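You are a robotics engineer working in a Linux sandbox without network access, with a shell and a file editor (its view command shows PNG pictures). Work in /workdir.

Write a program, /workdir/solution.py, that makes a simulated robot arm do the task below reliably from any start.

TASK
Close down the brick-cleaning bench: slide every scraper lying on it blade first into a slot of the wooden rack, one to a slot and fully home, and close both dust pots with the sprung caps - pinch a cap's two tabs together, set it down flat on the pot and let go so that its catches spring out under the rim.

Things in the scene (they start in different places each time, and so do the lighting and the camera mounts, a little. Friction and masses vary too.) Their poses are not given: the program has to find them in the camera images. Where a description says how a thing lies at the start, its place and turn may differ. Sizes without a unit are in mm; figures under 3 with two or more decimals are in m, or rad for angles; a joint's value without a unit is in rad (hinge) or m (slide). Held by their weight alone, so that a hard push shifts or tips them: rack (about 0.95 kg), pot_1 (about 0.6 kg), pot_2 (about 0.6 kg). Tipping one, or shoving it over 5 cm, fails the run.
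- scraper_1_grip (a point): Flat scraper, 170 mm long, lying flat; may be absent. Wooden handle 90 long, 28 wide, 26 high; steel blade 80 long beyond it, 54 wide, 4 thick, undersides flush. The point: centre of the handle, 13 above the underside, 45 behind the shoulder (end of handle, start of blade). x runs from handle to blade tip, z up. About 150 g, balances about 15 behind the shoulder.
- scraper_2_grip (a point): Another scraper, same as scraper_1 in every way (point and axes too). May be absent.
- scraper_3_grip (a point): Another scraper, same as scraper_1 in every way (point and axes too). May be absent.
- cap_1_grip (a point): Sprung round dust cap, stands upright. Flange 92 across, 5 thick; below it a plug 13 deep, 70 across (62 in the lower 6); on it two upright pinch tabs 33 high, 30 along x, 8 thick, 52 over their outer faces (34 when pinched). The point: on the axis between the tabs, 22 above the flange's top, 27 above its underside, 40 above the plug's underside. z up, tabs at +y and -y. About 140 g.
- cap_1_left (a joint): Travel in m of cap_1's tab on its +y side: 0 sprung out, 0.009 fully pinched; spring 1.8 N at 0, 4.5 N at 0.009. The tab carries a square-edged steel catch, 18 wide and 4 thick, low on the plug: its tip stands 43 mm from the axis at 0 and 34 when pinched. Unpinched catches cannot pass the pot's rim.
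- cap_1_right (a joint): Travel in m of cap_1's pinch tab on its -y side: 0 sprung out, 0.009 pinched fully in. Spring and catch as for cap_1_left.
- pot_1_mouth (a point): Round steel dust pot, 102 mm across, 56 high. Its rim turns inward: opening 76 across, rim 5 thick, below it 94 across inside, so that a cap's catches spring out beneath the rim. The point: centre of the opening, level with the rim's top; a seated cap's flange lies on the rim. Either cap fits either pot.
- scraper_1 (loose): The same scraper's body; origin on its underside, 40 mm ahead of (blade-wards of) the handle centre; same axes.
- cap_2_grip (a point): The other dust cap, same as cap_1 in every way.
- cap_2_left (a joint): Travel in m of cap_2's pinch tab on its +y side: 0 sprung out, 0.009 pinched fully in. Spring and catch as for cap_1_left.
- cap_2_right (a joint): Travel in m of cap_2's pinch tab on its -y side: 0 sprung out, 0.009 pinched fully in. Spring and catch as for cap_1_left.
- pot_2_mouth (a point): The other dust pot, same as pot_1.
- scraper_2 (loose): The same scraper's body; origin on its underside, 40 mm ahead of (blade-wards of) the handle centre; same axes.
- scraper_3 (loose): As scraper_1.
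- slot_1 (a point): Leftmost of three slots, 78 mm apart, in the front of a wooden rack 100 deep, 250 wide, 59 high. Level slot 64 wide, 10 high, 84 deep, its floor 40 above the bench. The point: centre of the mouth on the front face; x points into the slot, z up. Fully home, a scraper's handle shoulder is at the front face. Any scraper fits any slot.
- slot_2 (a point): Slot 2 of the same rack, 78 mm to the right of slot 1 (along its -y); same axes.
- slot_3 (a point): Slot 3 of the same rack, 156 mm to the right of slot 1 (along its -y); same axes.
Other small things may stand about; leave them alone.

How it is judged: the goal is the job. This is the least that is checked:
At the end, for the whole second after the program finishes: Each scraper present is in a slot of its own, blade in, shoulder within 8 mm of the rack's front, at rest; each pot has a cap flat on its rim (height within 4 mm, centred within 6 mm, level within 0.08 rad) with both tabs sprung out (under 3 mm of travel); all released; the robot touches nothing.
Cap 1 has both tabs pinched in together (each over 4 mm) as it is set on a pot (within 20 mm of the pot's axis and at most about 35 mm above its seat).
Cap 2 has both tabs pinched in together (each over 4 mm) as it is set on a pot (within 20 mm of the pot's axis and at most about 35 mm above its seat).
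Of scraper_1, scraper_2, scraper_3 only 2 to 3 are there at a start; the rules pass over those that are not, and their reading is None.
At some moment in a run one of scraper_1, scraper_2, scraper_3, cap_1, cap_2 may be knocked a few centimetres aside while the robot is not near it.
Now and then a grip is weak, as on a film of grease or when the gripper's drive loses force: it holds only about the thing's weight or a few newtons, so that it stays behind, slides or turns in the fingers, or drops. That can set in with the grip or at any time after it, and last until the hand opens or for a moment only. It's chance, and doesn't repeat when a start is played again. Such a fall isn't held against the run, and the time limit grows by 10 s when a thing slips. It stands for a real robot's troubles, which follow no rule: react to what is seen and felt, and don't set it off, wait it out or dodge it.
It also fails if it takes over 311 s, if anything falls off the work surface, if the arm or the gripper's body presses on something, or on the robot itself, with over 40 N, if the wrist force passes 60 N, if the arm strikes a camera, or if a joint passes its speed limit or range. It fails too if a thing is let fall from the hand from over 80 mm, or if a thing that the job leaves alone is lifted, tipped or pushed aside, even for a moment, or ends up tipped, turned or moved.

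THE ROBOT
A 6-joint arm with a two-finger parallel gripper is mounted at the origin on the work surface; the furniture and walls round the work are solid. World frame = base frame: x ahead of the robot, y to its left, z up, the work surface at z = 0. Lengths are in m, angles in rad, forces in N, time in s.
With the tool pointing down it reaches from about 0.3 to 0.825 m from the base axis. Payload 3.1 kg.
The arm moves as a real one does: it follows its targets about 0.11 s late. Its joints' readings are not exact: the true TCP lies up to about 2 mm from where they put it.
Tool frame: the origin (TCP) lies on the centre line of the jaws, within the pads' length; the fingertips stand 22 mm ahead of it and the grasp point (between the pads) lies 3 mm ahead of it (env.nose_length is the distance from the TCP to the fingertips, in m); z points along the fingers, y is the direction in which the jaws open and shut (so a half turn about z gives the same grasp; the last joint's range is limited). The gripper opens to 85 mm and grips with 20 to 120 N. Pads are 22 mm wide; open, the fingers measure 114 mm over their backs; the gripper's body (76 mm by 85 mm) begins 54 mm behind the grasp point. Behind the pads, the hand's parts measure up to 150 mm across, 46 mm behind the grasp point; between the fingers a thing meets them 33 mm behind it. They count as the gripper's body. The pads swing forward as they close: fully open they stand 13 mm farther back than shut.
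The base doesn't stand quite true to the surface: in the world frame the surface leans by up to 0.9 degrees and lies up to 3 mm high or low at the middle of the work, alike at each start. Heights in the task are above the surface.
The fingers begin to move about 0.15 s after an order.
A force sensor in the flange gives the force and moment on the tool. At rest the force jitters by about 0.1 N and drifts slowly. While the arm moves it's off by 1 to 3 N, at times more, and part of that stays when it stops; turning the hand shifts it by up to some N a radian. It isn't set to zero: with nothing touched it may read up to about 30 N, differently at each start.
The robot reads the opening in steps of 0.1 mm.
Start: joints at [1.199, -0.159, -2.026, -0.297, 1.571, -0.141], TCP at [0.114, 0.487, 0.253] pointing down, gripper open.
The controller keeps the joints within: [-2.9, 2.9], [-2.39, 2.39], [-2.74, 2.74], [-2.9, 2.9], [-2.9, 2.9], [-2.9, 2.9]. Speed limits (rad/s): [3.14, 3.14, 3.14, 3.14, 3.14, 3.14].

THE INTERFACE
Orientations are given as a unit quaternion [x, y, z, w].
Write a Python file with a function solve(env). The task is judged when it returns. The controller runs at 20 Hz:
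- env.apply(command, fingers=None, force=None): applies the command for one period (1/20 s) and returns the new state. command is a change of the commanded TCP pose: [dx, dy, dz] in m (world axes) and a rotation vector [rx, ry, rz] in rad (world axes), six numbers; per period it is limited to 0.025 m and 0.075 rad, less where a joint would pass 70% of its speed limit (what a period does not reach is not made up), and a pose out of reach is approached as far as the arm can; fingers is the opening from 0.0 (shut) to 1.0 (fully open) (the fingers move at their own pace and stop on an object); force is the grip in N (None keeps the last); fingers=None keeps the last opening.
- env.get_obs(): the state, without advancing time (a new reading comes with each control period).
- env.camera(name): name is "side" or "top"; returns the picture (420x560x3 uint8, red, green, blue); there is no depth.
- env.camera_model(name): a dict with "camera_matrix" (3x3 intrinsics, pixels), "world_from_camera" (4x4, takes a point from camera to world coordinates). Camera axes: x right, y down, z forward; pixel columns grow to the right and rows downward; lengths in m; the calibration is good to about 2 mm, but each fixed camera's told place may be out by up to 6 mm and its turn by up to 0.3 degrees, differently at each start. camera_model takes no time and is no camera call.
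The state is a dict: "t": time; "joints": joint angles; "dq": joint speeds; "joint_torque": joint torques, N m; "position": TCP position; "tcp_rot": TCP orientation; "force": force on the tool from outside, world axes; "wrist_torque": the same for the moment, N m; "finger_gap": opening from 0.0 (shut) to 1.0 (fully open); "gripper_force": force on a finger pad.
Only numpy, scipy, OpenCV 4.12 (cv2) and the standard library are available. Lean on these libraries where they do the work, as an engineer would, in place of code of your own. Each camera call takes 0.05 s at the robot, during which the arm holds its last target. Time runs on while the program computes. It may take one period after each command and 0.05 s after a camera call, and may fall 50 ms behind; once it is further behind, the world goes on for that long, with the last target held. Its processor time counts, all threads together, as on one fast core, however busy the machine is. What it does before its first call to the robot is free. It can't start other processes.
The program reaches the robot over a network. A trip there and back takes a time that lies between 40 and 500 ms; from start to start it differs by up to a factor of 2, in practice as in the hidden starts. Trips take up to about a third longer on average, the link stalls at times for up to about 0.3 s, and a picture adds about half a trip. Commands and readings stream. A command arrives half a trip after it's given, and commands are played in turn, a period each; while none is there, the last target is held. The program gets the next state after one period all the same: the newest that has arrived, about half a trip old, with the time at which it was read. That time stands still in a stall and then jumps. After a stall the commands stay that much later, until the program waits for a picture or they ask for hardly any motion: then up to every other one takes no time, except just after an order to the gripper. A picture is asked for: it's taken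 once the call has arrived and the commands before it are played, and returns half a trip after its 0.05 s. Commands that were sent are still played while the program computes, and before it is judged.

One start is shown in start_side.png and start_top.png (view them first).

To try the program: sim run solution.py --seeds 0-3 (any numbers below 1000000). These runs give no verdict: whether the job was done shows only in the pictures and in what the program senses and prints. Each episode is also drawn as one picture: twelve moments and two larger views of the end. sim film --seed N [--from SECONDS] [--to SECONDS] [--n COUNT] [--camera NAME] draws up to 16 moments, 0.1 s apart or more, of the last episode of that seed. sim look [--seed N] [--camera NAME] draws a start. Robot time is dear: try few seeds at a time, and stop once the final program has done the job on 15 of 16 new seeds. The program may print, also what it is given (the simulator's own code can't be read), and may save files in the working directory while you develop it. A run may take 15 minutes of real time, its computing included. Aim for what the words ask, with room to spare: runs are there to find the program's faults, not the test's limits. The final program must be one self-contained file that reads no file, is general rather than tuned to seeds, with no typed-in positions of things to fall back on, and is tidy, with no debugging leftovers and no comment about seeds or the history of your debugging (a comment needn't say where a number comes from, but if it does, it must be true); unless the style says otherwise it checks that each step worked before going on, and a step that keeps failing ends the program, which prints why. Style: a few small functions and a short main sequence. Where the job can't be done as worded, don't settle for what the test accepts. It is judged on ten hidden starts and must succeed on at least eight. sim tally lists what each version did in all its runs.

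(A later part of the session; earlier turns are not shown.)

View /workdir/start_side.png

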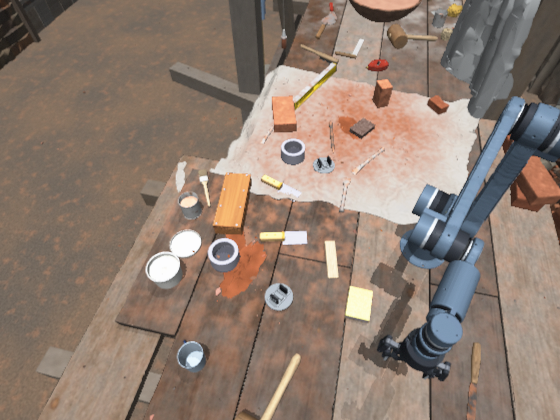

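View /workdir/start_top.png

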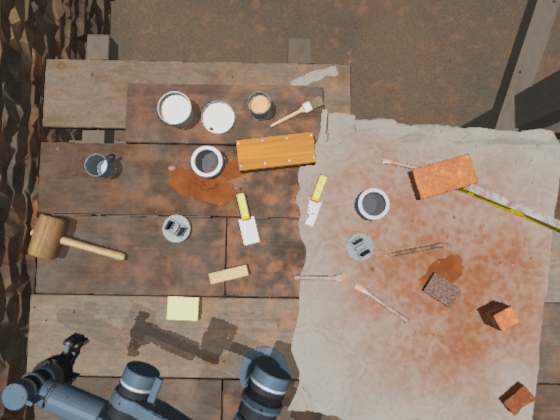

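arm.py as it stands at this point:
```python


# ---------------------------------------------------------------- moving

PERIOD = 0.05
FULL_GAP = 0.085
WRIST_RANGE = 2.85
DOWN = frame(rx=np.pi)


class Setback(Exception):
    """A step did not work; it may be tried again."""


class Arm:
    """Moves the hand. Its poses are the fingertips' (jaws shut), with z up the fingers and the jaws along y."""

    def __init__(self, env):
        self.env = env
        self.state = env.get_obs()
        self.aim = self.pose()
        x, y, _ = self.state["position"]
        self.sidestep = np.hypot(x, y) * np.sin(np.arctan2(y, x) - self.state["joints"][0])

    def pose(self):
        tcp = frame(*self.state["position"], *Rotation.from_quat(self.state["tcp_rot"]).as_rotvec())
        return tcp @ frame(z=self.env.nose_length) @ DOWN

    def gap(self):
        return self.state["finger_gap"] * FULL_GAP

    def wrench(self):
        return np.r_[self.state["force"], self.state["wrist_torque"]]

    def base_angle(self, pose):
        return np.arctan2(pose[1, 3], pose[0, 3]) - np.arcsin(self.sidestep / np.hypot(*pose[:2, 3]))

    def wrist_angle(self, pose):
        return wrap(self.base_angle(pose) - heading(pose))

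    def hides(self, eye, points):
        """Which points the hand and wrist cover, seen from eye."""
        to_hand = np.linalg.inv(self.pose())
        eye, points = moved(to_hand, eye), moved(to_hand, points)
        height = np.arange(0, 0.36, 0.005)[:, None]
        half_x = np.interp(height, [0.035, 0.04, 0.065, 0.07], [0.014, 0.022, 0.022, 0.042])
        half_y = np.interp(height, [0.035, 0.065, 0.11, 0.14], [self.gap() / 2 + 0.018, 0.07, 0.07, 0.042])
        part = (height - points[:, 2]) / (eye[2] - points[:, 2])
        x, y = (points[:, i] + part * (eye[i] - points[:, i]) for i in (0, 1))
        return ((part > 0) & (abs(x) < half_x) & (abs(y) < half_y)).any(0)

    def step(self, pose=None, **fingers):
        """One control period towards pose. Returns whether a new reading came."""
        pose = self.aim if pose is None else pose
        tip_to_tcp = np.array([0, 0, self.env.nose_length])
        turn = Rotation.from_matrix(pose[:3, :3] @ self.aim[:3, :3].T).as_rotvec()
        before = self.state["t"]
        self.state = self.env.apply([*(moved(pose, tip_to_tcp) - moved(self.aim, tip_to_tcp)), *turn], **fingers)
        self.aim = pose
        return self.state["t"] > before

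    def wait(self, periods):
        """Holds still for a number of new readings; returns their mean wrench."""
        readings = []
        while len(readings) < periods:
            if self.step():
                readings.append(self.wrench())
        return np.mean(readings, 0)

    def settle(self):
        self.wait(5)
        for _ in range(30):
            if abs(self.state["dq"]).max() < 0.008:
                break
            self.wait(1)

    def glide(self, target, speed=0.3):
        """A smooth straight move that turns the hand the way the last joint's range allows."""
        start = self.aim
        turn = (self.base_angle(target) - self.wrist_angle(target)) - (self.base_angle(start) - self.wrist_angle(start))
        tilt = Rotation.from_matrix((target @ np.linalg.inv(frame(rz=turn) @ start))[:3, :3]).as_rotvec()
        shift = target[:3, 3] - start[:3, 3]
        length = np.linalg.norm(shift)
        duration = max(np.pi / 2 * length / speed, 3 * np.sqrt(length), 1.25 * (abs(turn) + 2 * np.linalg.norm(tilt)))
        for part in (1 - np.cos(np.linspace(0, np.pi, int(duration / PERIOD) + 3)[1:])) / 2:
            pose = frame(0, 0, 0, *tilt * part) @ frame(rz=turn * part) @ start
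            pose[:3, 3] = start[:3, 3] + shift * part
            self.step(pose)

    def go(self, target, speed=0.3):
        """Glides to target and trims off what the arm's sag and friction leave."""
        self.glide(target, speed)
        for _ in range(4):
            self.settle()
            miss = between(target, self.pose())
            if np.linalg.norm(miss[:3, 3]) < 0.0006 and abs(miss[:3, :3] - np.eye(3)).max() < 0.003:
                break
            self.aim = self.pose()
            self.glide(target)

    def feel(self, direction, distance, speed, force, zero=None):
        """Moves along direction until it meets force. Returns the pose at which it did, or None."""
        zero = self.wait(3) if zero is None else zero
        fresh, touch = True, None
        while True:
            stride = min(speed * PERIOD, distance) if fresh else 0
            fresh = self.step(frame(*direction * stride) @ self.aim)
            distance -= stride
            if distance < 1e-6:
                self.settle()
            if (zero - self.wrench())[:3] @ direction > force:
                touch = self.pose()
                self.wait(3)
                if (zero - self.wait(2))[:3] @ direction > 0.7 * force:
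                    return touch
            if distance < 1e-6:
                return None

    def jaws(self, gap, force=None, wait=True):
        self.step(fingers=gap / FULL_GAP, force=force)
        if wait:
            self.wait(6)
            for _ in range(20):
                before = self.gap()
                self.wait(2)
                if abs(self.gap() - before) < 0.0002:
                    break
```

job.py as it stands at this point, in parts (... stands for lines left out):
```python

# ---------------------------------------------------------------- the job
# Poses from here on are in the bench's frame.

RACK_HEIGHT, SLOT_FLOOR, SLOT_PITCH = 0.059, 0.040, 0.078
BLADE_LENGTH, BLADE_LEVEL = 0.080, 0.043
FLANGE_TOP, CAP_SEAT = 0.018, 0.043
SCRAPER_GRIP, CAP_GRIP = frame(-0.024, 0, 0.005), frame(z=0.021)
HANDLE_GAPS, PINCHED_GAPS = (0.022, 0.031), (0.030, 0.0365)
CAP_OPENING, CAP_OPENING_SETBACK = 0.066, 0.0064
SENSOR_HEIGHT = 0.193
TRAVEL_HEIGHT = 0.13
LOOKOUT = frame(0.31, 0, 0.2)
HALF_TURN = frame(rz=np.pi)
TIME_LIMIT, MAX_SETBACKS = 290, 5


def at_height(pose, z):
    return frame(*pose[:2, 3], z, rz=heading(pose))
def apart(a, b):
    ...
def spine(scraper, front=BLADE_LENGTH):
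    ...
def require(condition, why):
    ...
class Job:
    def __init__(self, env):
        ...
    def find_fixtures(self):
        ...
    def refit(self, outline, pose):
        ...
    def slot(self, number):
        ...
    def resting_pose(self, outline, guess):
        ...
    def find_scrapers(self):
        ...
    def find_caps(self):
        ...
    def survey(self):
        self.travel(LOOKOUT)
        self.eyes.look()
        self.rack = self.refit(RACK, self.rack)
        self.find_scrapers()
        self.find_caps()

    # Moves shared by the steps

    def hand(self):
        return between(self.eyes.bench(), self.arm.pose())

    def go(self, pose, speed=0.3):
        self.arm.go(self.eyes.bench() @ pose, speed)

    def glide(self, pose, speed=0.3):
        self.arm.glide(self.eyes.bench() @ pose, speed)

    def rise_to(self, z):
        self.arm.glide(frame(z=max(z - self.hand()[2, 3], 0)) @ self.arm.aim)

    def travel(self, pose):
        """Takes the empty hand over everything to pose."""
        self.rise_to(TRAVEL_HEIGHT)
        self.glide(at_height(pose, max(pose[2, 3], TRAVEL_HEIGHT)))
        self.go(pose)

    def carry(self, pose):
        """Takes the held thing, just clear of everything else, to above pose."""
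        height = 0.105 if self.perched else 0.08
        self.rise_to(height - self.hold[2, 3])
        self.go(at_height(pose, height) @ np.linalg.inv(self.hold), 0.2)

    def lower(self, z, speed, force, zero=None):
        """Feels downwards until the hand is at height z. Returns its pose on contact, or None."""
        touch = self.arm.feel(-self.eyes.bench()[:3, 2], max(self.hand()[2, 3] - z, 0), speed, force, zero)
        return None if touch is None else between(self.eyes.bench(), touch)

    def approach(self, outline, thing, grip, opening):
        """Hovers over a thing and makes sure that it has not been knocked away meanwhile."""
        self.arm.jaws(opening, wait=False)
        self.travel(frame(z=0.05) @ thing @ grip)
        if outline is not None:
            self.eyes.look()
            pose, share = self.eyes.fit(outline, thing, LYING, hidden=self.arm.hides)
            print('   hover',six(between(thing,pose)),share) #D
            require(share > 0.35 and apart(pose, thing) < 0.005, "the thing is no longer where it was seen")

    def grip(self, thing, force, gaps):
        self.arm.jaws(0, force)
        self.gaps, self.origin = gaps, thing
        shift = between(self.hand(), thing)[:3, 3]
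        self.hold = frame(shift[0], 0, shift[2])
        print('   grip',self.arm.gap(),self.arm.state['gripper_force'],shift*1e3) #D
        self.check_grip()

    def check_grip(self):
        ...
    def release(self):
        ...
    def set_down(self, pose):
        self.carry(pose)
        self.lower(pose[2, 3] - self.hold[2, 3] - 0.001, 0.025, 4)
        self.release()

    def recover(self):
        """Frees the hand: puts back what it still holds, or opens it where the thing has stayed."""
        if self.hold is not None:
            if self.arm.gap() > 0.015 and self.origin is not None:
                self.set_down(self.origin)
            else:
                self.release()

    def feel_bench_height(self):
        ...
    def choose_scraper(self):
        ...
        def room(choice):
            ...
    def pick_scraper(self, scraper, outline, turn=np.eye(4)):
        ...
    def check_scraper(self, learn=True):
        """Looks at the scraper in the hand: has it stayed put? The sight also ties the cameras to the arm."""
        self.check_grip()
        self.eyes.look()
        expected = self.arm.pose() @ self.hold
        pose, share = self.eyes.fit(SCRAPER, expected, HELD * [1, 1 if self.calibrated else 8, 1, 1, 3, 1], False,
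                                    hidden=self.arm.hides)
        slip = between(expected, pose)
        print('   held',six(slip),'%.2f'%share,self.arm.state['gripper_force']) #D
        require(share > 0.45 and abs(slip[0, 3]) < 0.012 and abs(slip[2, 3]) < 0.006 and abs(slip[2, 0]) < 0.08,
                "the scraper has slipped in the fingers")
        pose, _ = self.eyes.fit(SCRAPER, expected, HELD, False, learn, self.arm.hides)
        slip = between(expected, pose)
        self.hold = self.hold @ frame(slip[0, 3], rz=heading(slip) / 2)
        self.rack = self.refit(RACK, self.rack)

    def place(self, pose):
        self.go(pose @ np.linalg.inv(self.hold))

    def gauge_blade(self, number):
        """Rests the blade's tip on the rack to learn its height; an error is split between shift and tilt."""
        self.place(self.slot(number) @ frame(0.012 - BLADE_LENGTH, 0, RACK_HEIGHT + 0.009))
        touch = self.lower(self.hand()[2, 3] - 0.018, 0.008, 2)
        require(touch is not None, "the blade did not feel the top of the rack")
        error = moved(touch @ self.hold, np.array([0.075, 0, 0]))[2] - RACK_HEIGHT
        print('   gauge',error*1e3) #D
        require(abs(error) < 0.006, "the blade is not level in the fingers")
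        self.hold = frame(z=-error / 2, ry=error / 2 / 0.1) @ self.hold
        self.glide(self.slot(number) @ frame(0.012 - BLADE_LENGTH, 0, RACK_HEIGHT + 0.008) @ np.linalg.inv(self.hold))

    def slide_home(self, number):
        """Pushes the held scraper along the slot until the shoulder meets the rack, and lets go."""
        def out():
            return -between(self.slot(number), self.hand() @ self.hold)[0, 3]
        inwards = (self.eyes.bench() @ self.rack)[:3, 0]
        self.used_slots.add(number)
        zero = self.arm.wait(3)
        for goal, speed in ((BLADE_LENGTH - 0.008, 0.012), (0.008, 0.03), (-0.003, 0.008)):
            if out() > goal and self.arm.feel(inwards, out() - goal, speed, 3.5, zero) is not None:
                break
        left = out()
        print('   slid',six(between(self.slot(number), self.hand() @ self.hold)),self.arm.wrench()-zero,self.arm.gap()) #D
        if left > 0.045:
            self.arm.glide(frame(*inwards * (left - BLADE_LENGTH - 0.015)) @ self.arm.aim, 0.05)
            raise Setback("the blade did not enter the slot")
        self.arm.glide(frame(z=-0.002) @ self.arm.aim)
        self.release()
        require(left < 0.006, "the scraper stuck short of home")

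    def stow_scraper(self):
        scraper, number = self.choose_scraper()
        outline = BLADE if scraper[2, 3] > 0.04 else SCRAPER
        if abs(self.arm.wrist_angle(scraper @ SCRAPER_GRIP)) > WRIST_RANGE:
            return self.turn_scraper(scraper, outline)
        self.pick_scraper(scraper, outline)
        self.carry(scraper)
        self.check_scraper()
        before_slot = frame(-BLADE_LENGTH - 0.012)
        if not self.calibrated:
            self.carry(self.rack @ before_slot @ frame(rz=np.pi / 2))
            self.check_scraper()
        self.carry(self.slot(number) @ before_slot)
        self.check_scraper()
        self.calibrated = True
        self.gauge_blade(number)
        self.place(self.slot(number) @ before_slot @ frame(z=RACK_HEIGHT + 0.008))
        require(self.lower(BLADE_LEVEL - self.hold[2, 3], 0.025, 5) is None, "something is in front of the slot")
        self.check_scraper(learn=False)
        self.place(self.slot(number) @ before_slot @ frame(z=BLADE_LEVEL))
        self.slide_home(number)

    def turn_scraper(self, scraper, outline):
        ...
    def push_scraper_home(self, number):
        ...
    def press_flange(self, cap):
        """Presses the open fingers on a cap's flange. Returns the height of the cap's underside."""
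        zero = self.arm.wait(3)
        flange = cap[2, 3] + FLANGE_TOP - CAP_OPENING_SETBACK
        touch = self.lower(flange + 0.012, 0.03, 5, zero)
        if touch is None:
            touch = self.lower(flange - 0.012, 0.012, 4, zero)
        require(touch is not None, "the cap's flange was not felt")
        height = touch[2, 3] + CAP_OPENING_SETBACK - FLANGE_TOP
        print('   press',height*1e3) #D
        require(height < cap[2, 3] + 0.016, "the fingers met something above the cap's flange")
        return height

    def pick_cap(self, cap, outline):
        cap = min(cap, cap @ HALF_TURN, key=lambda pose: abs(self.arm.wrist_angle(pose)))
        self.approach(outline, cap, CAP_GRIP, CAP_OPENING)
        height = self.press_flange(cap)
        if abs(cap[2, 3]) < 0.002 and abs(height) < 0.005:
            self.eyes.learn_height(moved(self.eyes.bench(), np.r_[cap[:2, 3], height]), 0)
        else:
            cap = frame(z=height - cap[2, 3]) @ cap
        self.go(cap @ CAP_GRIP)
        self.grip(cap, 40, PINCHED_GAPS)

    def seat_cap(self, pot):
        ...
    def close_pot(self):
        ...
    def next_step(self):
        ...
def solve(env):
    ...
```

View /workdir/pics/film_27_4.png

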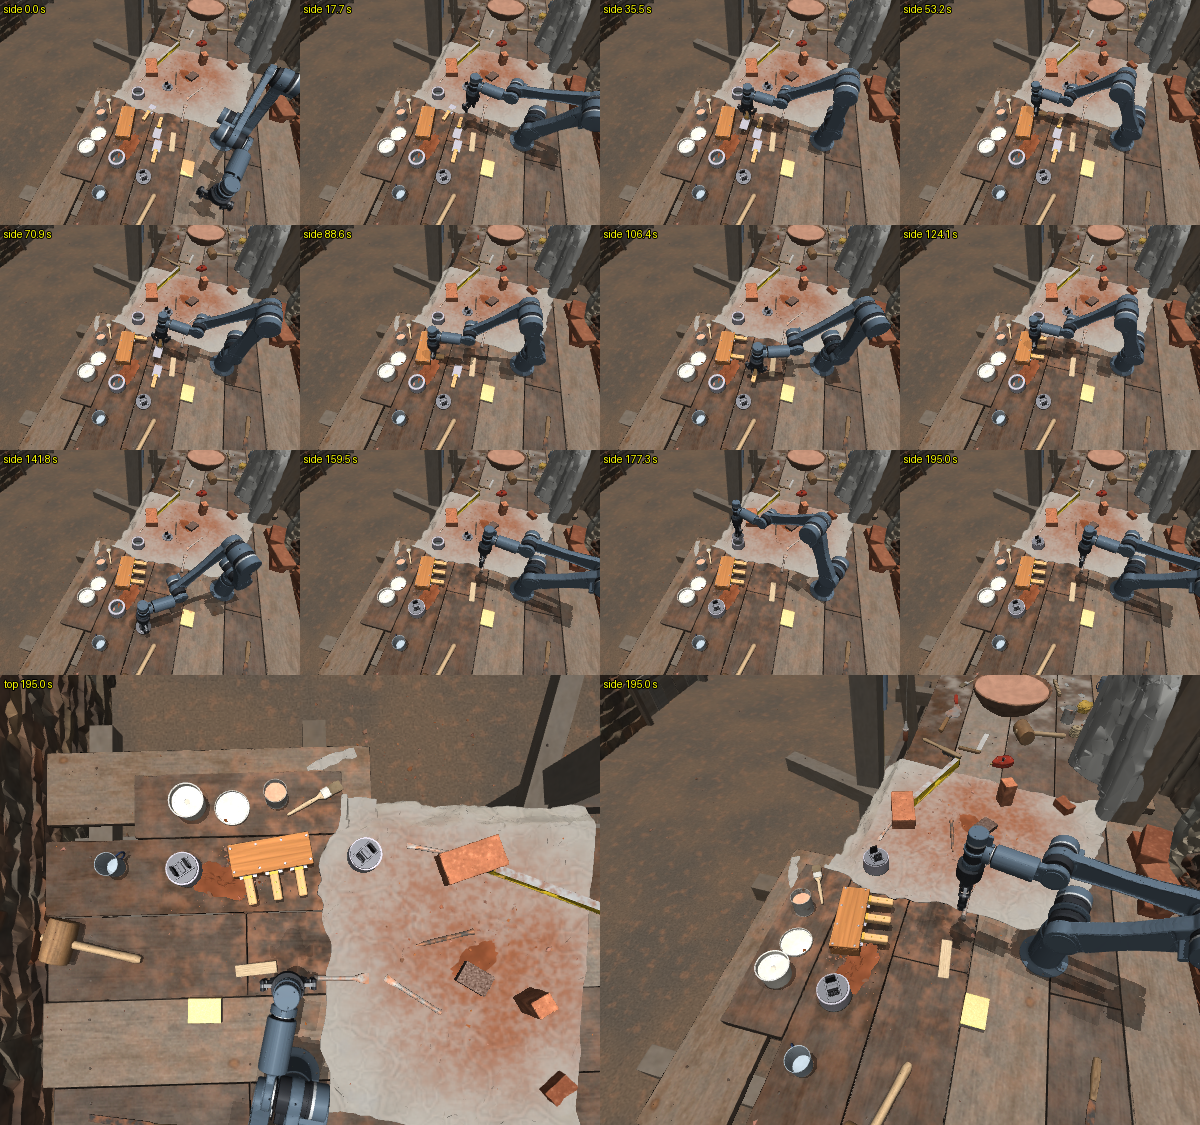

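```bash
cd /workdir; python3 - <<'E'
def sub(f,pairs):
    s=open(f).read()
    for a,b in pairs:
        assert s.count(a)==1,(f,a,s.count(a))
        s=s.replace(a,b)
    open(f,'w').write(s)
sub('arm.py',[('''    def go(self, target, speed=0.3):
        """Glides to target and trims off what the arm's sag and friction leave."""
        self.glide(target, speed)
        for _ in range(4):
            self.settle()
            miss = between(target, self.pose())
            if np.linalg.norm(miss[:3, 3]) < 0.0006 and abs(miss[:3, :3] - np.eye(3)).max() < 0.003:
                break
            self.aim = self.pose()
            self.glide(target)
''','''    def go(self, target, within, speed):
        """Glides to target and trims off what the arm's sag and friction leave."""
        self.glide(target, speed)
        self.settle()
        for _ in range(4):
            miss = between(target, self.pose())
            if np.linalg.norm(miss[:3, 3]) < within and abs(miss[:3, :3] - np.eye(3)).max() < 6 * within:
                break
            self.aim = self.pose()
            self.glide(target)
            self.settle()
'''),("3 * np.sqrt(length)","2.4 * np.sqrt(length)"),("speed=0.3):\n        \"\"\"A smooth","speed=0.4):\n        \"\"\"A smooth"),("< 0.008:","< 0.012:")])
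sub('job.py',[
("frame(-0.024, 0, 0.005)","frame(-0.020, 0, 0.004)"),("(0.030, 0.0365)","(0.027, 0.0365)"),
("TRAVEL_HEIGHT = 0.13\n","TRAVEL_HEIGHT = 0.12\nFINE, FAIR, ROUGH = 0.0008, 0.002, 0.01\n"),
('''    def go(self, pose, speed=0.3):
        self.arm.go(self.eyes.bench() @ pose, speed)

    def glide(self, pose, speed=0.3):''','''    def go(self, pose, within=FAIR, speed=0.4):
        self.arm.go(self.eyes.bench() @ pose, within, speed)

    def glide(self, pose, speed=0.4):'''),
('''    def travel(self, pose):''','''    def travel(self, pose, within=FAIR):'''),
('''        self.glide(at_height(pose, max(pose[2, 3], TRAVEL_HEIGHT)))
        self.go(pose)
''','''        if pose[2, 3] < TRAVEL_HEIGHT:
            self.glide(at_height(pose, TRAVEL_HEIGHT))
        self.go(pose, within)
'''),
("self.travel(LOOKOUT)","self.travel(LOOKOUT, ROUGH)"),
("def carry(self, pose):","def carry(self, pose, within=ROUGH):"),
("np.linalg.inv(self.hold), 0.2)","np.linalg.inv(self.hold), within, 0.25)"),
('''        self.gaps, self.origin = gaps, thing
''','''        self.gaps, self.origin = gaps, None
'''),
('''shift*1e3) #D
        self.check_grip()
''','''shift*1e3) #D
        self.check_grip()
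        self.origin = thing
'''),
("        self.carry(pose)\n","        self.carry(pose, FAIR)\n"),
("0.025, 4)\n        self.release()","0.025, 6)\n        self.release()"),
("8, 1, 1, 3, 1]","8, 1, 1, 2, 1]"),("abs(slip[2, 0]) < 0.08","abs(slip[2, 0]) < 0.12"),
('''    def place(self, pose):
        self.go(pose @ np.linalg.inv(self.hold))
''','''    def place(self, pose, within=FINE):
        self.go(pose @ np.linalg.inv(self.hold), within)
'''),
('''        self.place(self.slot(number) @ frame(0.012 - BLADE_LENGTH, 0, RACK_HEIGHT + 0.009))
        touch = self.lower(self.hand()[2, 3] - 0.018, 0.008, 2)
''','''        touch = self.touch_down(RACK_HEIGHT - self.hold[2, 3], 0.008, 2)
'''),
("def gauge_blade(self, number):","def gauge_blade(self):"),("self.gauge_blade(number)","self.gauge_blade()"),
('''        self.glide(self.slot(number) @ frame(0.012 - BLADE_LENGTH, 0, RACK_HEIGHT + 0.008) @ np.linalg.inv(self.hold))
''','''        self.arm.glide(frame(z=0.01) @ self.arm.aim)
'''),
('''    def approach(self''','''    def touch_down(self, z, margin, force):
        """Feels for something expected at hand height z, slowly within margin of it."""
        zero = self.arm.wait(3)
        touch = self.lower(z + margin, 0.03, force + 2, zero)
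        return self.lower(z - margin - 0.002, 0.01, force, zero) if touch is None else touch

    def approach(self'''),
('''        zero = self.arm.wait(3)
        flange = cap[2, 3] + FLANGE_TOP - CAP_OPENING_SETBACK
        touch = self.lower(flange + 0.012, 0.03, 5, zero)
        if touch is None:
            touch = self.lower(flange - 0.012, 0.012, 4, zero)
''','''        touch = self.touch_down(cap[2, 3] + FLANGE_TOP - CAP_OPENING_SETBACK, 0.008, 4)
'''),
("(0.008, 0.03), (-0.003, 0.008))","(0.005, 0.035), (-0.007, 0.008))"),
('''        self.carry(self.slot(number) @ before_slot)
''','''        self.carry(self.slot(number) @ frame(0.012 - BLADE_LENGTH), FAIR)
'''),
("frame(z=RACK_HEIGHT + 0.008))\n        require","frame(z=RACK_HEIGHT + 0.006), FAIR)\n        require"),
("self.grip(cap, 40,","self.grip(cap, 30,"),
])
E
cat vis.py arm.py job.py dbg.py > dev.py; time sim run dev.py --seeds 0-3 > r.txt; grep -v '^       \(scr\|cap\|slot\) ' r.txt
```

```text
seed 0: ran (138.32 s, 11.48 s of it while the program computed)
  peaks (forces smoothed over 0.04 s; joint_speed as a share of its limit): {'wrist_N': 26.86, 'joint_speed': 0.59}
  printed:
    10.8 stow_scraper [-0.8  1.4 -0.9 -0.7 -0.  -2.1 -2.3 -4.  -3.3  2.1 -1.5  2.7  1.   0.5  9.5]
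       hover [ -0.1   0.5   0.    0.    0.  -11.6] 0.9047619047619048
       grip 0.026164871194379394 89.83597040176392 [20.8  0.7 -3.4]
       held [-0.3  0.9  0.5  0.1 -9.   0.3] 0.88 89.17927980422974
       held [ 5.4 -1.2  0.1 -0.3  7.3 -5.6] 0.98 89.195476770401
       held [-1.1  1.3 -1.1 -0.3 15.2 -3.1] 0.89 89.18224096298218
       gauge 0.9773959296350345
       held [ 0.4  0.2 -1.  -0.4 -2.3 -0.5] 0.97 89.18981552124023
       slid [ 7.1 -0.2 43.7 -0.4 -1.2  0.5] [-1.8 -0.4 -0.2 -0.   0.3  0. ] 0.026164871194379394
    45.8 stow_scraper [-0.1  2.6 -0.  -1.2  0.8 -2.  -1.  -4.9 -2.7  2.3 -0.6  2.3  1.1 -1.1  9.5]
       hover [-1.1 -1.   0.  -0.   0.  22.1] 0.8275862068965517
       grip 0.026164871194379394 90.7668685913086 [18.3 -0.3 -4.5]
       held [  0.   -0.4   1.3   0.2 -14.3  -3.7] 0.98 90.30545353889465
       held [ 0.4 -0.2  0.1 -0.1 20.6 -1.5] 0.83 90.07920742034912
       gauge -0.5502414413425318
       held [ 0.   0.   0.  -0.2  5.5  1.2] 0.89 90.12310266494751
       slid [ 6.8  1.7 43.3  1.  -0.2  3.7] [-2.4  0.9 -0.4  0.2  0.4  0. ] 0.026164871194379394
    75.5 <lambda> [-0.2  2.5  0.3 -1.4  0.6 -1.3 -0.9 -5.  -3.4  2.  -0.5  3.3  1.1 -1.6  9.1]
       grip 0.025794613583138174 88.91360878944397 [20.1 -0.5 -3.2]
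       slid [  6.7   5.4  46.3  -4.8 -11.1   7.4] [-2.8  0.5  0.4  0.2  1.2 -0. ] 0.025794613583138174
    90.3 close_pot [-0.2  2.5  0.3 -1.4  0.6 -1.3 -0.9 -5.  -3.4  2.  -0.5  3.3  1.1 -1.6  9.1]
       hover [-0.2  0.2  0.  -0.   0.   0. ] 1.0
       press -0.4595419234488668
       grip 0.031471896955503516 31.56953752040863 [  0.3  -2.7 -24.6]
       seat -0.41474544299704985 [-3.2 -1.2 10.7] [11.8 -2.8] 0.031471896955503516
       press 42.4594714107586
       perched 1 [    0.     -3.     43.      0.      0.  -1097.9] 0.6859417
    112.3 close_pot [-0.2  2.5  0.5 -1.4  0.6 -1.3 -0.9 -4.9 -3.6  2.  -0.5  3.3  0.9 -2.   7.7]
       hover [  0.2   0.5   0.    0.1   0.  251.6] 0.9814814814814815
       press 1.2011361426610863
       grip 0.03134847775175644 32.386255860328674 [ -2.4   1.9 -25.4]
       seat -0.03567959627973072 [-2.6  2.4 11.7] [-6.5 -7.1] 0.03134847775175644
       press 43.099177064594834
       perched 0 [ 0.   0.  43.   0.   0.  23.6] 0.6531179
       perched 1 [   -3.      0.     43.      0.      0.  -1104.8] 0.68918884
    135.0 0 [-0.2  2.5  0.8 -1.4  0.6 -1.3 -1.  -4.5 -4.   2.4 -0.4  3.3  1.3 -3.7  9.2]
    Done: every scraper is home and both pots are closed.
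seed 1: ran (178.47 s, 14.07 s of it while the program computed)
  peaks (forces smoothed over 0.04 s; joint_speed as a share of its limit): {'wrist_N': 10.74, 'joint_speed': 0.51}
  printed:
    11.1 stow_scraper [ 2.5 -0.7 -4.5  1.4  2.4  0.6  0.4  1.1 -3.8 -1.6 -1.1  0.2  1.1 -0.7  9.4]
       hover [ 0.2 -0.   0.   0.   0.  -8.3] 0.7530864197530864
       grip 0.026164871194379394 89.63049530982971 [20.5 -0.1 -3.7]
       held [ 0.3 -1.2  0.5  0.3 30.7 -1. ] 0.97 89.13241624832153
       held [ 4.8 -0.6 -0.3 -0.3  1.2 -2.9] 1.00 88.90046238899231
       held [-0.3 -0.  -0.2 -0.1  9.2  2.1] 0.81 88.95161390304565
       gauge -0.7053437930644932
       held [ 0.1  0.1 -0.  -0.3 12.2  1.1] 0.83 88.92568230628967
       slid [ 7.  -0.4 44.  -1.3 -1.7  0.4] [-1.9 -0.2  0.2 -0.1  0.3  0. ] 0.026164871194379394
    43.9 stow_scraper [ 3.  -1.4 -3.7  1.6  2.9  0.5  0.4  0.4 -3.9 -1.3 -1.4  0.1  1.1 -2.6  9.1]
       hover [-0.   0.  -0.  -0.   0.1 -4.3] 0.9886363636363636
       grip 0.02604145199063232 91.42698168754578 [19.8 -0.7 -4.4]
       held [-0.1 -0.5  0.3  0.1 -5.2 -5.9] 1.00 26.103047132492065
       held [-1.4  0.3 -0.7 -0.7  6.6 -1.3] 0.87 26.461462676525116
    Setback at 60 s: the blade did not feel the top of the rack.
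    70.1 stow_scraper [ 3.1 -1.3 -3.1  1.6  3.1 -0.1  0.9 -0.1 -2.9 -1.4 -1.6 -0.5  1.2 -2.4  9.6]
       hover [ 0.1 -0.1 -0.  -0.   0.  -1.3] 1.0
       grip 0.026164871194379394 90.68242192268372 [19.5 -0.7 -3.5]
       held [-0.3 -0.2 -0.1 -0.1  8.3 -6.4] 1.00 90.31382203102112
       held [-1.   0.2 -0.7 -0.6  4.6  0.8] 0.87 90.06619691848755
       gauge 0.14798930641847508
       held [ 0.8  0.1 -0.4 -0.5 -1.7 -1.3] 0.88 90.07380723953247
       slid [ 7.1  0.4 44.1 -1.4 -0.1  0.6] [-1.8  0.3  0.3  0.   0.3 -0. ] 0.026164871194379394
    98.3 stow_scraper [ 3.  -1.4 -2.8  1.5  3.2 -0.3  1.1 -0.5 -2.5 -1.6 -1.7 -0.9  1.3 -2.3  9.9]
       hover [-0.4 -0.2  0.   0.1 -0.   5. ] 0.7916666666666666
       grip 0.02604145199063232 91.53563261032104 [21.9  1.3 -5. ]
       held [ -0.    0.    0.6   0.3 -19.6   0.7] 0.88 90.99599361419678
       held [ 1.1  0.2 -1.1 -0.6  5.8  3. ] 0.78 90.94578981399536
       gauge -0.5906926393990861
       held [ 0.6  0.  -0.5 -0.6 12.3  3.4] 0.83 90.90042471885681
       slid [ 7.1  1.7 40.8  2.9  4.2  2.7] [-0.6 -0.7  0.7 -0.  -0.1 -0. ] 0.02604145199063232
    129.1 close_pot [ 3.1 -1.5 -3.   1.4  3.3 -0.2  1.3 -0.8 -2.3 -1.8 -1.9 -0.5  1.2 -1.9  9.8]
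       hover [  2.4  -0.4   0.    0.    0.  150.9] 0.7884615384615384
       press 0.7882622775019221
       grip 0.0319655737704918 31.491464041109793 [ -2.1   0.4 -24.3]
       seat 0.13745484273392644 [-3.3  1.4 12.4] [3.8 2.7] 0.0319655737704918
       press 43.23519567975775
       perched 0 [   0.    -3.    43.     0.     0.  -684.9] 0.6772549
    152.4 close_pot [ 3.1 -1.5 -2.8  1.4  3.3 -0.2  1.3 -0.5 -2.6 -1.5 -1.8 -0.6  1.5 -3.2 10.9]
       hover [ 0.   0.1 -0.1 -0.  -0.   0. ] 1.0
       press -0.7242615050405132
       grip 0.03134847775175644 32.576839327812195 [ -2.   -1.3 -24.8]
       seat 0.07012527379637867 [-2.9 -1.4 11.7] [-6.6 -1. ] 0.03134847775175644
       press 43.00266869484594
       perched 0 [  -0.     0.    43.     0.     0.  -694.5] 0.67732334
       perched 1 [   0.    -0.    43.     0.     0.  -188.6] 0.70530844
    175.1 0 [ 3.  -1.5 -2.6  1.5  3.3 -0.2  1.3 -0.3 -2.9 -1.3 -1.8 -0.6  1.2 -3.9  9.3]
    Done: every scraper is home and both pots are closed.
seed 2: ran (160.18 s, 12.2 s of it while the program computed)
  peaks (forces smoothed over 0.04 s; joint_speed as a share of its limit): {'wrist_N': 14.34, 'joint_speed': 0.45}
  printed:
    11.2 stow_scraper [-0.6 -1.  -1.7  1.  -0.1 -1.1  1.2 -3.3 -3.2  2.5  0.3  1.8  1.1  2.   8.1]
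       hover [0.1 0.2 0.  0.1 0.  0.3] 0.8125
       grip 0.026164871194379394 89.4066846370697 [20.5  0.2 -3.4]
       held [-0.2  5.1  0.7  0.  27.8 -4.8] 0.91 88.79407525062561
       held [ 10.8  -2.6  -0.1  -0.5 -13.7  -6.3] 0.99 88.82423043251038
       held [-0.5  0.9 -1.1 -0.3  1.  -2.6] 0.83 88.57144117355347
       gauge -0.625868553448955
       held [  0.2   0.2  -1.3  -0.5 -13.5  -1.1] 0.85 88.73181939125061
       slid [ 7.1  0.6 44.7  0.2 -3.2  1. ] [-1.6 -0.1  0.5 -0.1  0.4  0. ] 0.026164871194379394
    46.2 stow_scraper [ 0.6  2.5 -1.  -1.5  0.9 -1.4  5.8 -3.7 -3.2  2.8  2.5  0.5  1.1  0.2  8.5]
       hover [ 0.1 -0.1 -0.  -0.   0.   2.1] 1.0
       grip 0.02604145199063232 92.09290623664856 [20.2 -0.5 -4.4]
       held [-0.2 -0.3  0.2  0.1  2.5 -3.8] 1.00 91.53890490531921
       held [-0.5 -0.1 -0.7 -0.2 25.1  1.1] 0.78 91.37649178504944
       gauge 0.5586706235683747
       held [ 0.2  0.2 -0.4 -0.3 15.2  2.3] 0.81 91.36871337890625
       slid [ 7.   0.1 42.5  3.1  0.  -0.8] [-2.7  1.1  0.7  0.1  0.3 -0. ] 0.02604145199063232
    76.1 stow_scraper [ 0.5  2.5 -1.  -1.6  1.  -1.7  6.3 -4.  -2.7  2.6  2.3  0.1  1.3  0.7  9. ]
       hover [ 0.  -0.9  0.  -0.   0.1 17.4] 0.7019230769230769
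       grip 0.026288290398126465 90.13669967651367 [20.5 -1.6 -4. ]
       held [ 0.9 -0.5  2.7  0.2 38.6  1.3] 0.75 89.50066208839417
       held [ 0.  -0.1  0.3 -0.1 -1.3 -0.2] 0.76 89.47955846786499
       gauge -1.8671798481041044
       held [ 0.1  0.1 -0.2 -0.2 17.2  3.3] 0.77 89.5402979850769
       slid [ 3.   0.6 42.5  0.3  1.8  1.1] [-3.1  0.4 -0.8  0.1  0.5  0. ] 0.026164871194379394
    105.5 close_pot [ 0.4  2.5 -0.4 -1.5  0.8 -1.8  6.2 -4.1 -3.2  2.3  2.2  0.1  1.3  0.2  8.9]
       hover [  1.3   0.3   0.   -0.    0.1 -19.3] 0.8301886792452831
       press 1.4696664921095246
       grip 0.0319655737704918 31.776309432461858 [ -0.3  -0.9 -23.4]
       seat 0.029878977578307042 [-3.1  1.4 11.5] [-22.8   5.9] 0.0319655737704918
       press 43.18725612017791
       perched 0 [   0.     0.    43.     0.     0.  1002.6] 0.662696
    130.3 close_pot [ 0.4  2.5 -0.1 -1.5  0.8 -1.8  6.1 -3.6 -3.7  2.8  2.3  0.1  1.7 -2.5 10.8]
       hover [-0.4  0.3 -0.  -0.   0.  -0. ] 0.85
       press -1.1944829256029903
       grip 0.03134847775175644 32.57778704166412 [ -2.2  -0.8 -24.7]
       seat 6.8163828965740745 [-3.1 -0.8 11.1] [30.4 11.1] 0.03134847775175644
       seat 0.11590548014772661 [-3.  -1.3 12.1] [3.1 5.4] 0.03134847775175644
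       press 42.92328182932278
       perched 0 [   0.    0.   43.    0.    0. 1006.] 0.66154516
       perched 1 [ -0.   -3.   43.    0.    0.  247.8] 0.69126153
    156.7 0 [ 0.3  2.6  0.1 -1.4  0.9 -1.8  6.1 -3.3 -4.   3.   2.4  0.1  1.2 -3.6  8.4]
    Done: every scraper is home and both pots are closed.
seed 3: ran (168.74 s, 13.66 s of it while the program computed)
  peaks (forces smoothed over 0.04 s; joint_speed as a share of its limit): {'wrist_N': 13.63, 'joint_speed': 0.5}
  printed:
    10.9 stow_scraper [-0.7 -0.2 -3.6  0.6 -0.6  1.4  0.9 -0.2  1.1 -0.5 -1.  -0.7  1.1 -7.1  6.3]
       hover [-0.6 -0.   0.   0.1 -0.  -4.8] 0.7735849056603774
       grip 0.026288290398126465 89.50543999671936 [19.6  0.7 -3.4]
       held [  0.2   0.3  -0.4   0.4 -30.6  -4.4] 0.77 88.87723088264465
       held [-0.2 -1.6  0.1 -0.1  7.  -2.5] 1.00 88.84355306625366
       held [ 1.9 -1.3 -1.2 -0.3 -7.8  2.2] 0.87 88.8424301147461
       gauge -0.6626067236570401
       held [ 0.  -0.3 -0.4 -0.3 -7.9  3.1] 0.84 88.89761209487915
       slid [ 6.8  1.1 44.2 -0.  -2.   1.7] [-1.9 -0.2 -0.5  0.   0.3 -0. ] 0.026288290398126465
    42.4 stow_scraper [-2.1  0.6 -2.3  0.1 -1.   1.2  1.9  0.2  1.1 -1.5 -1.  -1.2  1.3 -6.4  7.5]
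       hover [-0.1 -0.   0.1  0.1 -0.  -7.8] 0.8214285714285714
       grip 0.026164871194379394 91.4133632183075 [-18.8  -1.   -4.3]
       held [ -0.2  -0.1  -0.8   0.4 -14.   -3.2] 0.77 90.7171618938446
    58.3 stow_scraper [-2.2  0.7 -1.8  0.1 -0.9  1.2  2.   0.   1.1 -1.6 -1.1 -1.4  1.4 -6.8  7.7]
       hover [ 0.  -0.1 -0.  -0.1  0.1  4.5] 1.0
       grip 0.026164871194379394 89.48774814605713 [18.7 -0.6 -3.7]
       held [  0.5  -0.2   0.9  -0.4 -11.1  -1.5] 0.83 88.89741897583008
       held [  0.2  -0.   -0.8  -0.3 -19.7  -2.1] 0.75 88.87931227684021
       gauge -0.5010783238623626
       held [ -0.1  -0.3  -0.4  -0.4 -16.1  -4.7] 0.80 88.92108678817749
       slid [ 7.1 -0.3 43.5 -1.5 -0.5 -0.3] [-2.2  0.3 -0.5 -0.1  0.3  0. ] 0.026164871194379394
    87.1 stow_scraper [-2.3  0.5 -1.6 -0.  -0.9  1.1  2.   0.   1.4 -1.6 -1.  -1.7  1.4 -6.7  8. ]
       hover [-0.1 -0.3 -0.   0.  -0.   7.8] 0.7692307692307693
       grip 0.026164871194379394 91.01045608520508 [20.3  0.7 -3.5]
       held [  0.4  -0.4   1.6  -0.2 -40.6  -2.4] 0.90 90.34865140914917
       held [ 0.9 -0.  -0.9 -0.3 14.1 -1.3] 0.74 90.26710152626038
       gauge 0.14079613610983727
       held [  0.1  -0.3  -0.4  -0.4 -13.   -1.7] 0.85 90.32053828239441
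       slid [ 2.   0.1 42.4 -0.2  1.   0.8] [-3.8 -0.5 -0.7 -0.   0.5  0. ] 0.026164871194379394
    114.1 close_pot [-2.2  0.7 -1.4 -0.1 -1.1  1.7  2.2 -0.3  1.5 -2.  -1.  -0.6  1.3 -6.   7.9]
       hover [  -0.2   -0.5   -0.     0.1   -0.  -196.2] 0.9387755102040817
       press -0.5839538197244775
       grip 0.031471896955503516 32.72099733352661 [ -0.7   0.3 -22.6]
       seat 6.557050766342942 [-2.1  1.2  9. ] [ 16.7 -11.4] 0.031471896955503516
       seat -0.139810190730158 [-2.4  0.7 11.6] [-4.5 19.9] 0.031471896955503516
       press 42.712969788371424
       perched 0 [  0.    3.   43.    0.    0.  225.3] 0.65550447
    140.8 close_pot [-2.2  0.7 -1.6 -0.1 -1.   1.7  2.3 -0.5  1.7 -2.3 -1.  -0.5  1.1 -5.2  7. ]
       hover [ 0.2 -0.2 -0.  -0.  -0.   0. ] 1.0
       press 0.6680651742436359
       grip 0.03134847775175644 32.43826746940613 [  0.1   3.3 -25.8]
       seat -0.0012764843193777131 [-2.5 -0.3 10.1] [ -5.5 -10.9] 0.03134847775175644
       press 42.91376605010691
       perched 0 [  0.    3.   43.    0.    0.  223.5] 0.65722746
       perched 1 [   -3.     -0.     43.      0.      0.  -1140.1] 0.6572517
    165.2 0 [-2.2  0.6 -1.7 -0.1 -1.1  1.6  2.3 -0.7  1.9 -2.4 -1.1 -0.5  1.3 -4.4  8.3]
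    Done: every scraper is home and both pots are closed.
seed 0 drawn, picture: /workdir/pics/film_31_0.png
seed 1 drawn, picture: /workdir/pics/film_31_1.png
seed 2 drawn, picture: /workdir/pics/film_31_2.png
seed 3 drawn, picture: /workdir/pics/film_31_3.png
4 run

real	2m50.592s
user	0m0.023s
sys	0m0.000s
```

```bash
cd /workdir; grep 'seed\|slot\|slid\|<lambda' r.txt; sim film --seed 0 --from 64 --to 90 --n 12 --camera side
```

View /workdir/pics/film_31_0.png

```text
seed 0: ran (138.32 s, 11.48 s of it while the program computed)
       slid [ 7.1 -0.2 43.7 -0.4 -1.2  0.5] [-1.8 -0.4 -0.2 -0.   0.3  0. ] 0.026164871194379394
       slot -1 [  0.4   0.3  40.1  -2.3 -82.5 -30.7] 0.926829268292683
       slid [ 6.8  1.7 43.3  1.  -0.2  3.7] [-2.4  0.9 -0.4  0.2  0.4  0. ] 0.026164871194379394
       slot 0 [ -43.4   -0.5   38.4   -0.4 -202.8    3.2] 0.7560975609756098
       slot -1 [  0.3   0.7  40.   -2.3 -82.3 -25.1] 0.9390243902439024
    75.5 <lambda> [-0.2  2.5  0.3 -1.4  0.6 -1.3 -0.9 -5.  -3.4  2.  -0.5  3.3  1.1 -1.6  9.1]
       slid [  6.7   5.4  46.3  -4.8 -11.1   7.4] [-2.8  0.5  0.4  0.2  1.2 -0. ] 0.025794613583138174
       slot 0 [  0.3   4.5  39.8  -1.8 -83.2 -10.7] 0.9390243902439024
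       slot -1 [ -0.2   0.3  40.   -2.4 -81.  -26.4] 0.9146341463414634
       slot 0 [  0.3   4.6  40.   -2.2 -78.1  -4.4] 0.926829268292683
       slot -1 [   0.1    0.7   41.9   -2.7 -112.6  -20.8] 0.9512195121951219
       slot 0 [ -0.2   4.4  39.9  -2.3 -78.3  -5.3] 0.9146341463414634
       slot -1 [ -0.2   0.6  39.8  -2.8 -89.8 -25.9] 0.9634146341463414
seed 1: ran (178.47 s, 14.07 s of it while the program computed)
       slid [ 7.  -0.4 44.  -1.3 -1.7  0.4] [-1.9 -0.2  0.2 -0.1  0.3  0. ] 0.026164871194379394
       slot -1 [  0.4   2.   42.    3.1 -95.7 -22.5] 0.9512195121951219
       slot -1 [  0.9   1.9  42.    2.7 -98.  -22.2] 0.9390243902439024
       slid [ 7.1  0.4 44.1 -1.4 -0.1  0.6] [-1.8  0.3  0.3  0.   0.3 -0. ] 0.026164871194379394
       slot 1 [   0.7   -0.2   41.8   -1.1 -106.2   21.5] 0.926829268292683
       slot -1 [ -0.8   1.6  40.1   3.1 -70.5 -23.9] 0.9390243902439024
       slid [ 7.1  1.7 40.8  2.9  4.2  2.7] [-0.6 -0.7  0.7 -0.  -0.1 -0. ] 0.02604145199063232
       slot 0 [  -3.4    1.8   41.6   -3.6 -100.7   -9.1] 0.975609756097561
       slot 1 [  -0.    -0.1   41.8   -1.5 -103.2   28.1] 0.926829268292683
       slot -1 [   0.2    1.8   41.8    2.8 -102.8  -21.3] 0.9878048780487805
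       slot 0 [  -3.5    1.8   41.6   -3.5 -102.2   -9.1] 0.975609756097561
       slot 1 [   0.1   -0.    41.8   -1.4 -105.    29.2] 0.926829268292683
       slot -1 [ -0.2   2.1  41.9   2.5 -95.2 -15.9] 0.9390243902439024
       slot 0 [ -4.    1.5  39.8  -3.2 -76.5 -10.9] 0.9512195121951219
       slot 1 [   0.1   -0.1   41.8   -1.1 -102.3   28.9] 0.926829268292683
       slot -1 [ -0.9   1.7  40.    2.4 -71.9 -20. ] 0.9634146341463414
seed 2: ran (160.18 s, 12.2 s of it while the program computed)
       slid [ 7.1  0.6 44.7  0.2 -3.2  1. ] [-1.6 -0.1  0.5 -0.1  0.4  0. ] 0.026164871194379394
       slot -1 [ -0.3   1.6  40.2   4.  -75.6 -44.4] 0.9146341463414634
       slid [ 7.   0.1 42.5  3.1  0.  -0.8] [-2.7  1.1  0.7  0.1  0.3 -0. ] 0.02604145199063232
       slot 1 [  -0.3   -1.2   41.9   -1.7 -109.    29.6] 0.8902439024390244
       slot -1 [ -0.7   1.9  42.1   4.1 -95.7 -42.9] 0.8780487804878049
       slid [ 3.   0.6 42.5  0.3  1.8  1.1] [-3.1  0.4 -0.8  0.1  0.5  0. ] 0.026164871194379394
       slot 0 [   0.4    1.5   42.    -2.3 -108.4   -6.8] 0.9390243902439024
       slot 1 [  0.7  -1.7  40.1  -0.7 -79.6  22.9] 0.8536585365853658
       slot -1 [  -0.1    1.7   42.1    4.2 -101.   -38.4] 0.8658536585365854
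       slot 0 [   0.4    1.1   42.    -2.7 -108.1   -6.2] 0.975609756097561
       slot 1 [  0.4  -1.7  40.   -0.4 -78.4  25.5] 0.8536585365853658
       slot -1 [ -0.1   1.3  40.1   0.7 -67.4 -41.8] 0.8414634146341463
       slot 0 [   0.3    1.3   42.1   -3.  -105.7   -4. ] 0.975609756097561
       slot 1 [ -0.   -1.7  40.   -1.8 -80.   29.7] 0.8780487804878049
       slot -1 [ -0.2   1.4  40.2   0.4 -73.2 -41. ] 0.8780487804878049
seed 3: ran (168.74 s, 13.66 s of it while the program computed)
       slid [ 6.8  1.1 44.2 -0.  -2.   1.7] [-1.9 -0.2 -0.5  0.   0.3 -0. ] 0.026288290398126465
       slot 1 [  -0.5   -1.1   41.8   -0.5 -109.8   27.6] 0.7926829268292683
       slot 1 [ -0.7  -1.1  39.9  -0.1 -82.6  30.1] 0.7804878048780488
       slid [ 7.1 -0.3 43.5 -1.5 -0.5 -0.3] [-2.2  0.3 -0.5 -0.1  0.3  0. ] 0.026164871194379394
       slot 1 [   0.2   -1.    41.8   -0.1 -109.7   31.3] 0.8048780487804879
       slot -1 [ -0.4   0.4  40.1  -3.1 -82.  -28.9] 0.9878048780487805
       slid [ 2.   0.1 42.4 -0.2  1.   0.8] [-3.8 -0.5 -0.7 -0.   0.5  0. ] 0.026164871194379394
       slot 0 [  0.1  -1.   40.   -1.8 -85.2  -1.1] 1.0
       slot 1 [ -0.5  -1.1  39.9   0.5 -85.1  32. ] 0.7926829268292683
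       slot -1 [   0.2    0.5   42.    -2.3 -108.4  -28.9] 0.975609756097561
       slot 0 [  0.2  -0.8  40.1  -1.9 -85.8  -3.2] 0.9878048780487805
       slot 1 [  0.   -0.8  39.9   0.4 -85.8  35.2] 0.7926829268292683
       slot -1 [ -0.4   0.4  40.1  -2.4 -80.  -32.2] 0.9634146341463414
       slot 0 [   0.8   -0.7   41.8   -2.5 -116.2    1.1] 1.0
       slot 1 [ -0.3  -1.   39.9   0.4 -85.3  33.4] 0.7926829268292683
       slot -1 [ -0.8   0.4  40.   -2.5 -83.  -29.5] 0.975609756097561
seed 0 drawn, picture: /workdir/pics/film_31_0.png
seed 1 drawn, picture: /workdir/pics/film_31_1.png
seed 2 drawn, picture: /workdir/pics/film_31_2.png
seed 3 drawn, picture: /workdir/pics/film_31_3.png
picture: /workdir/pics/part_0_0.png
```

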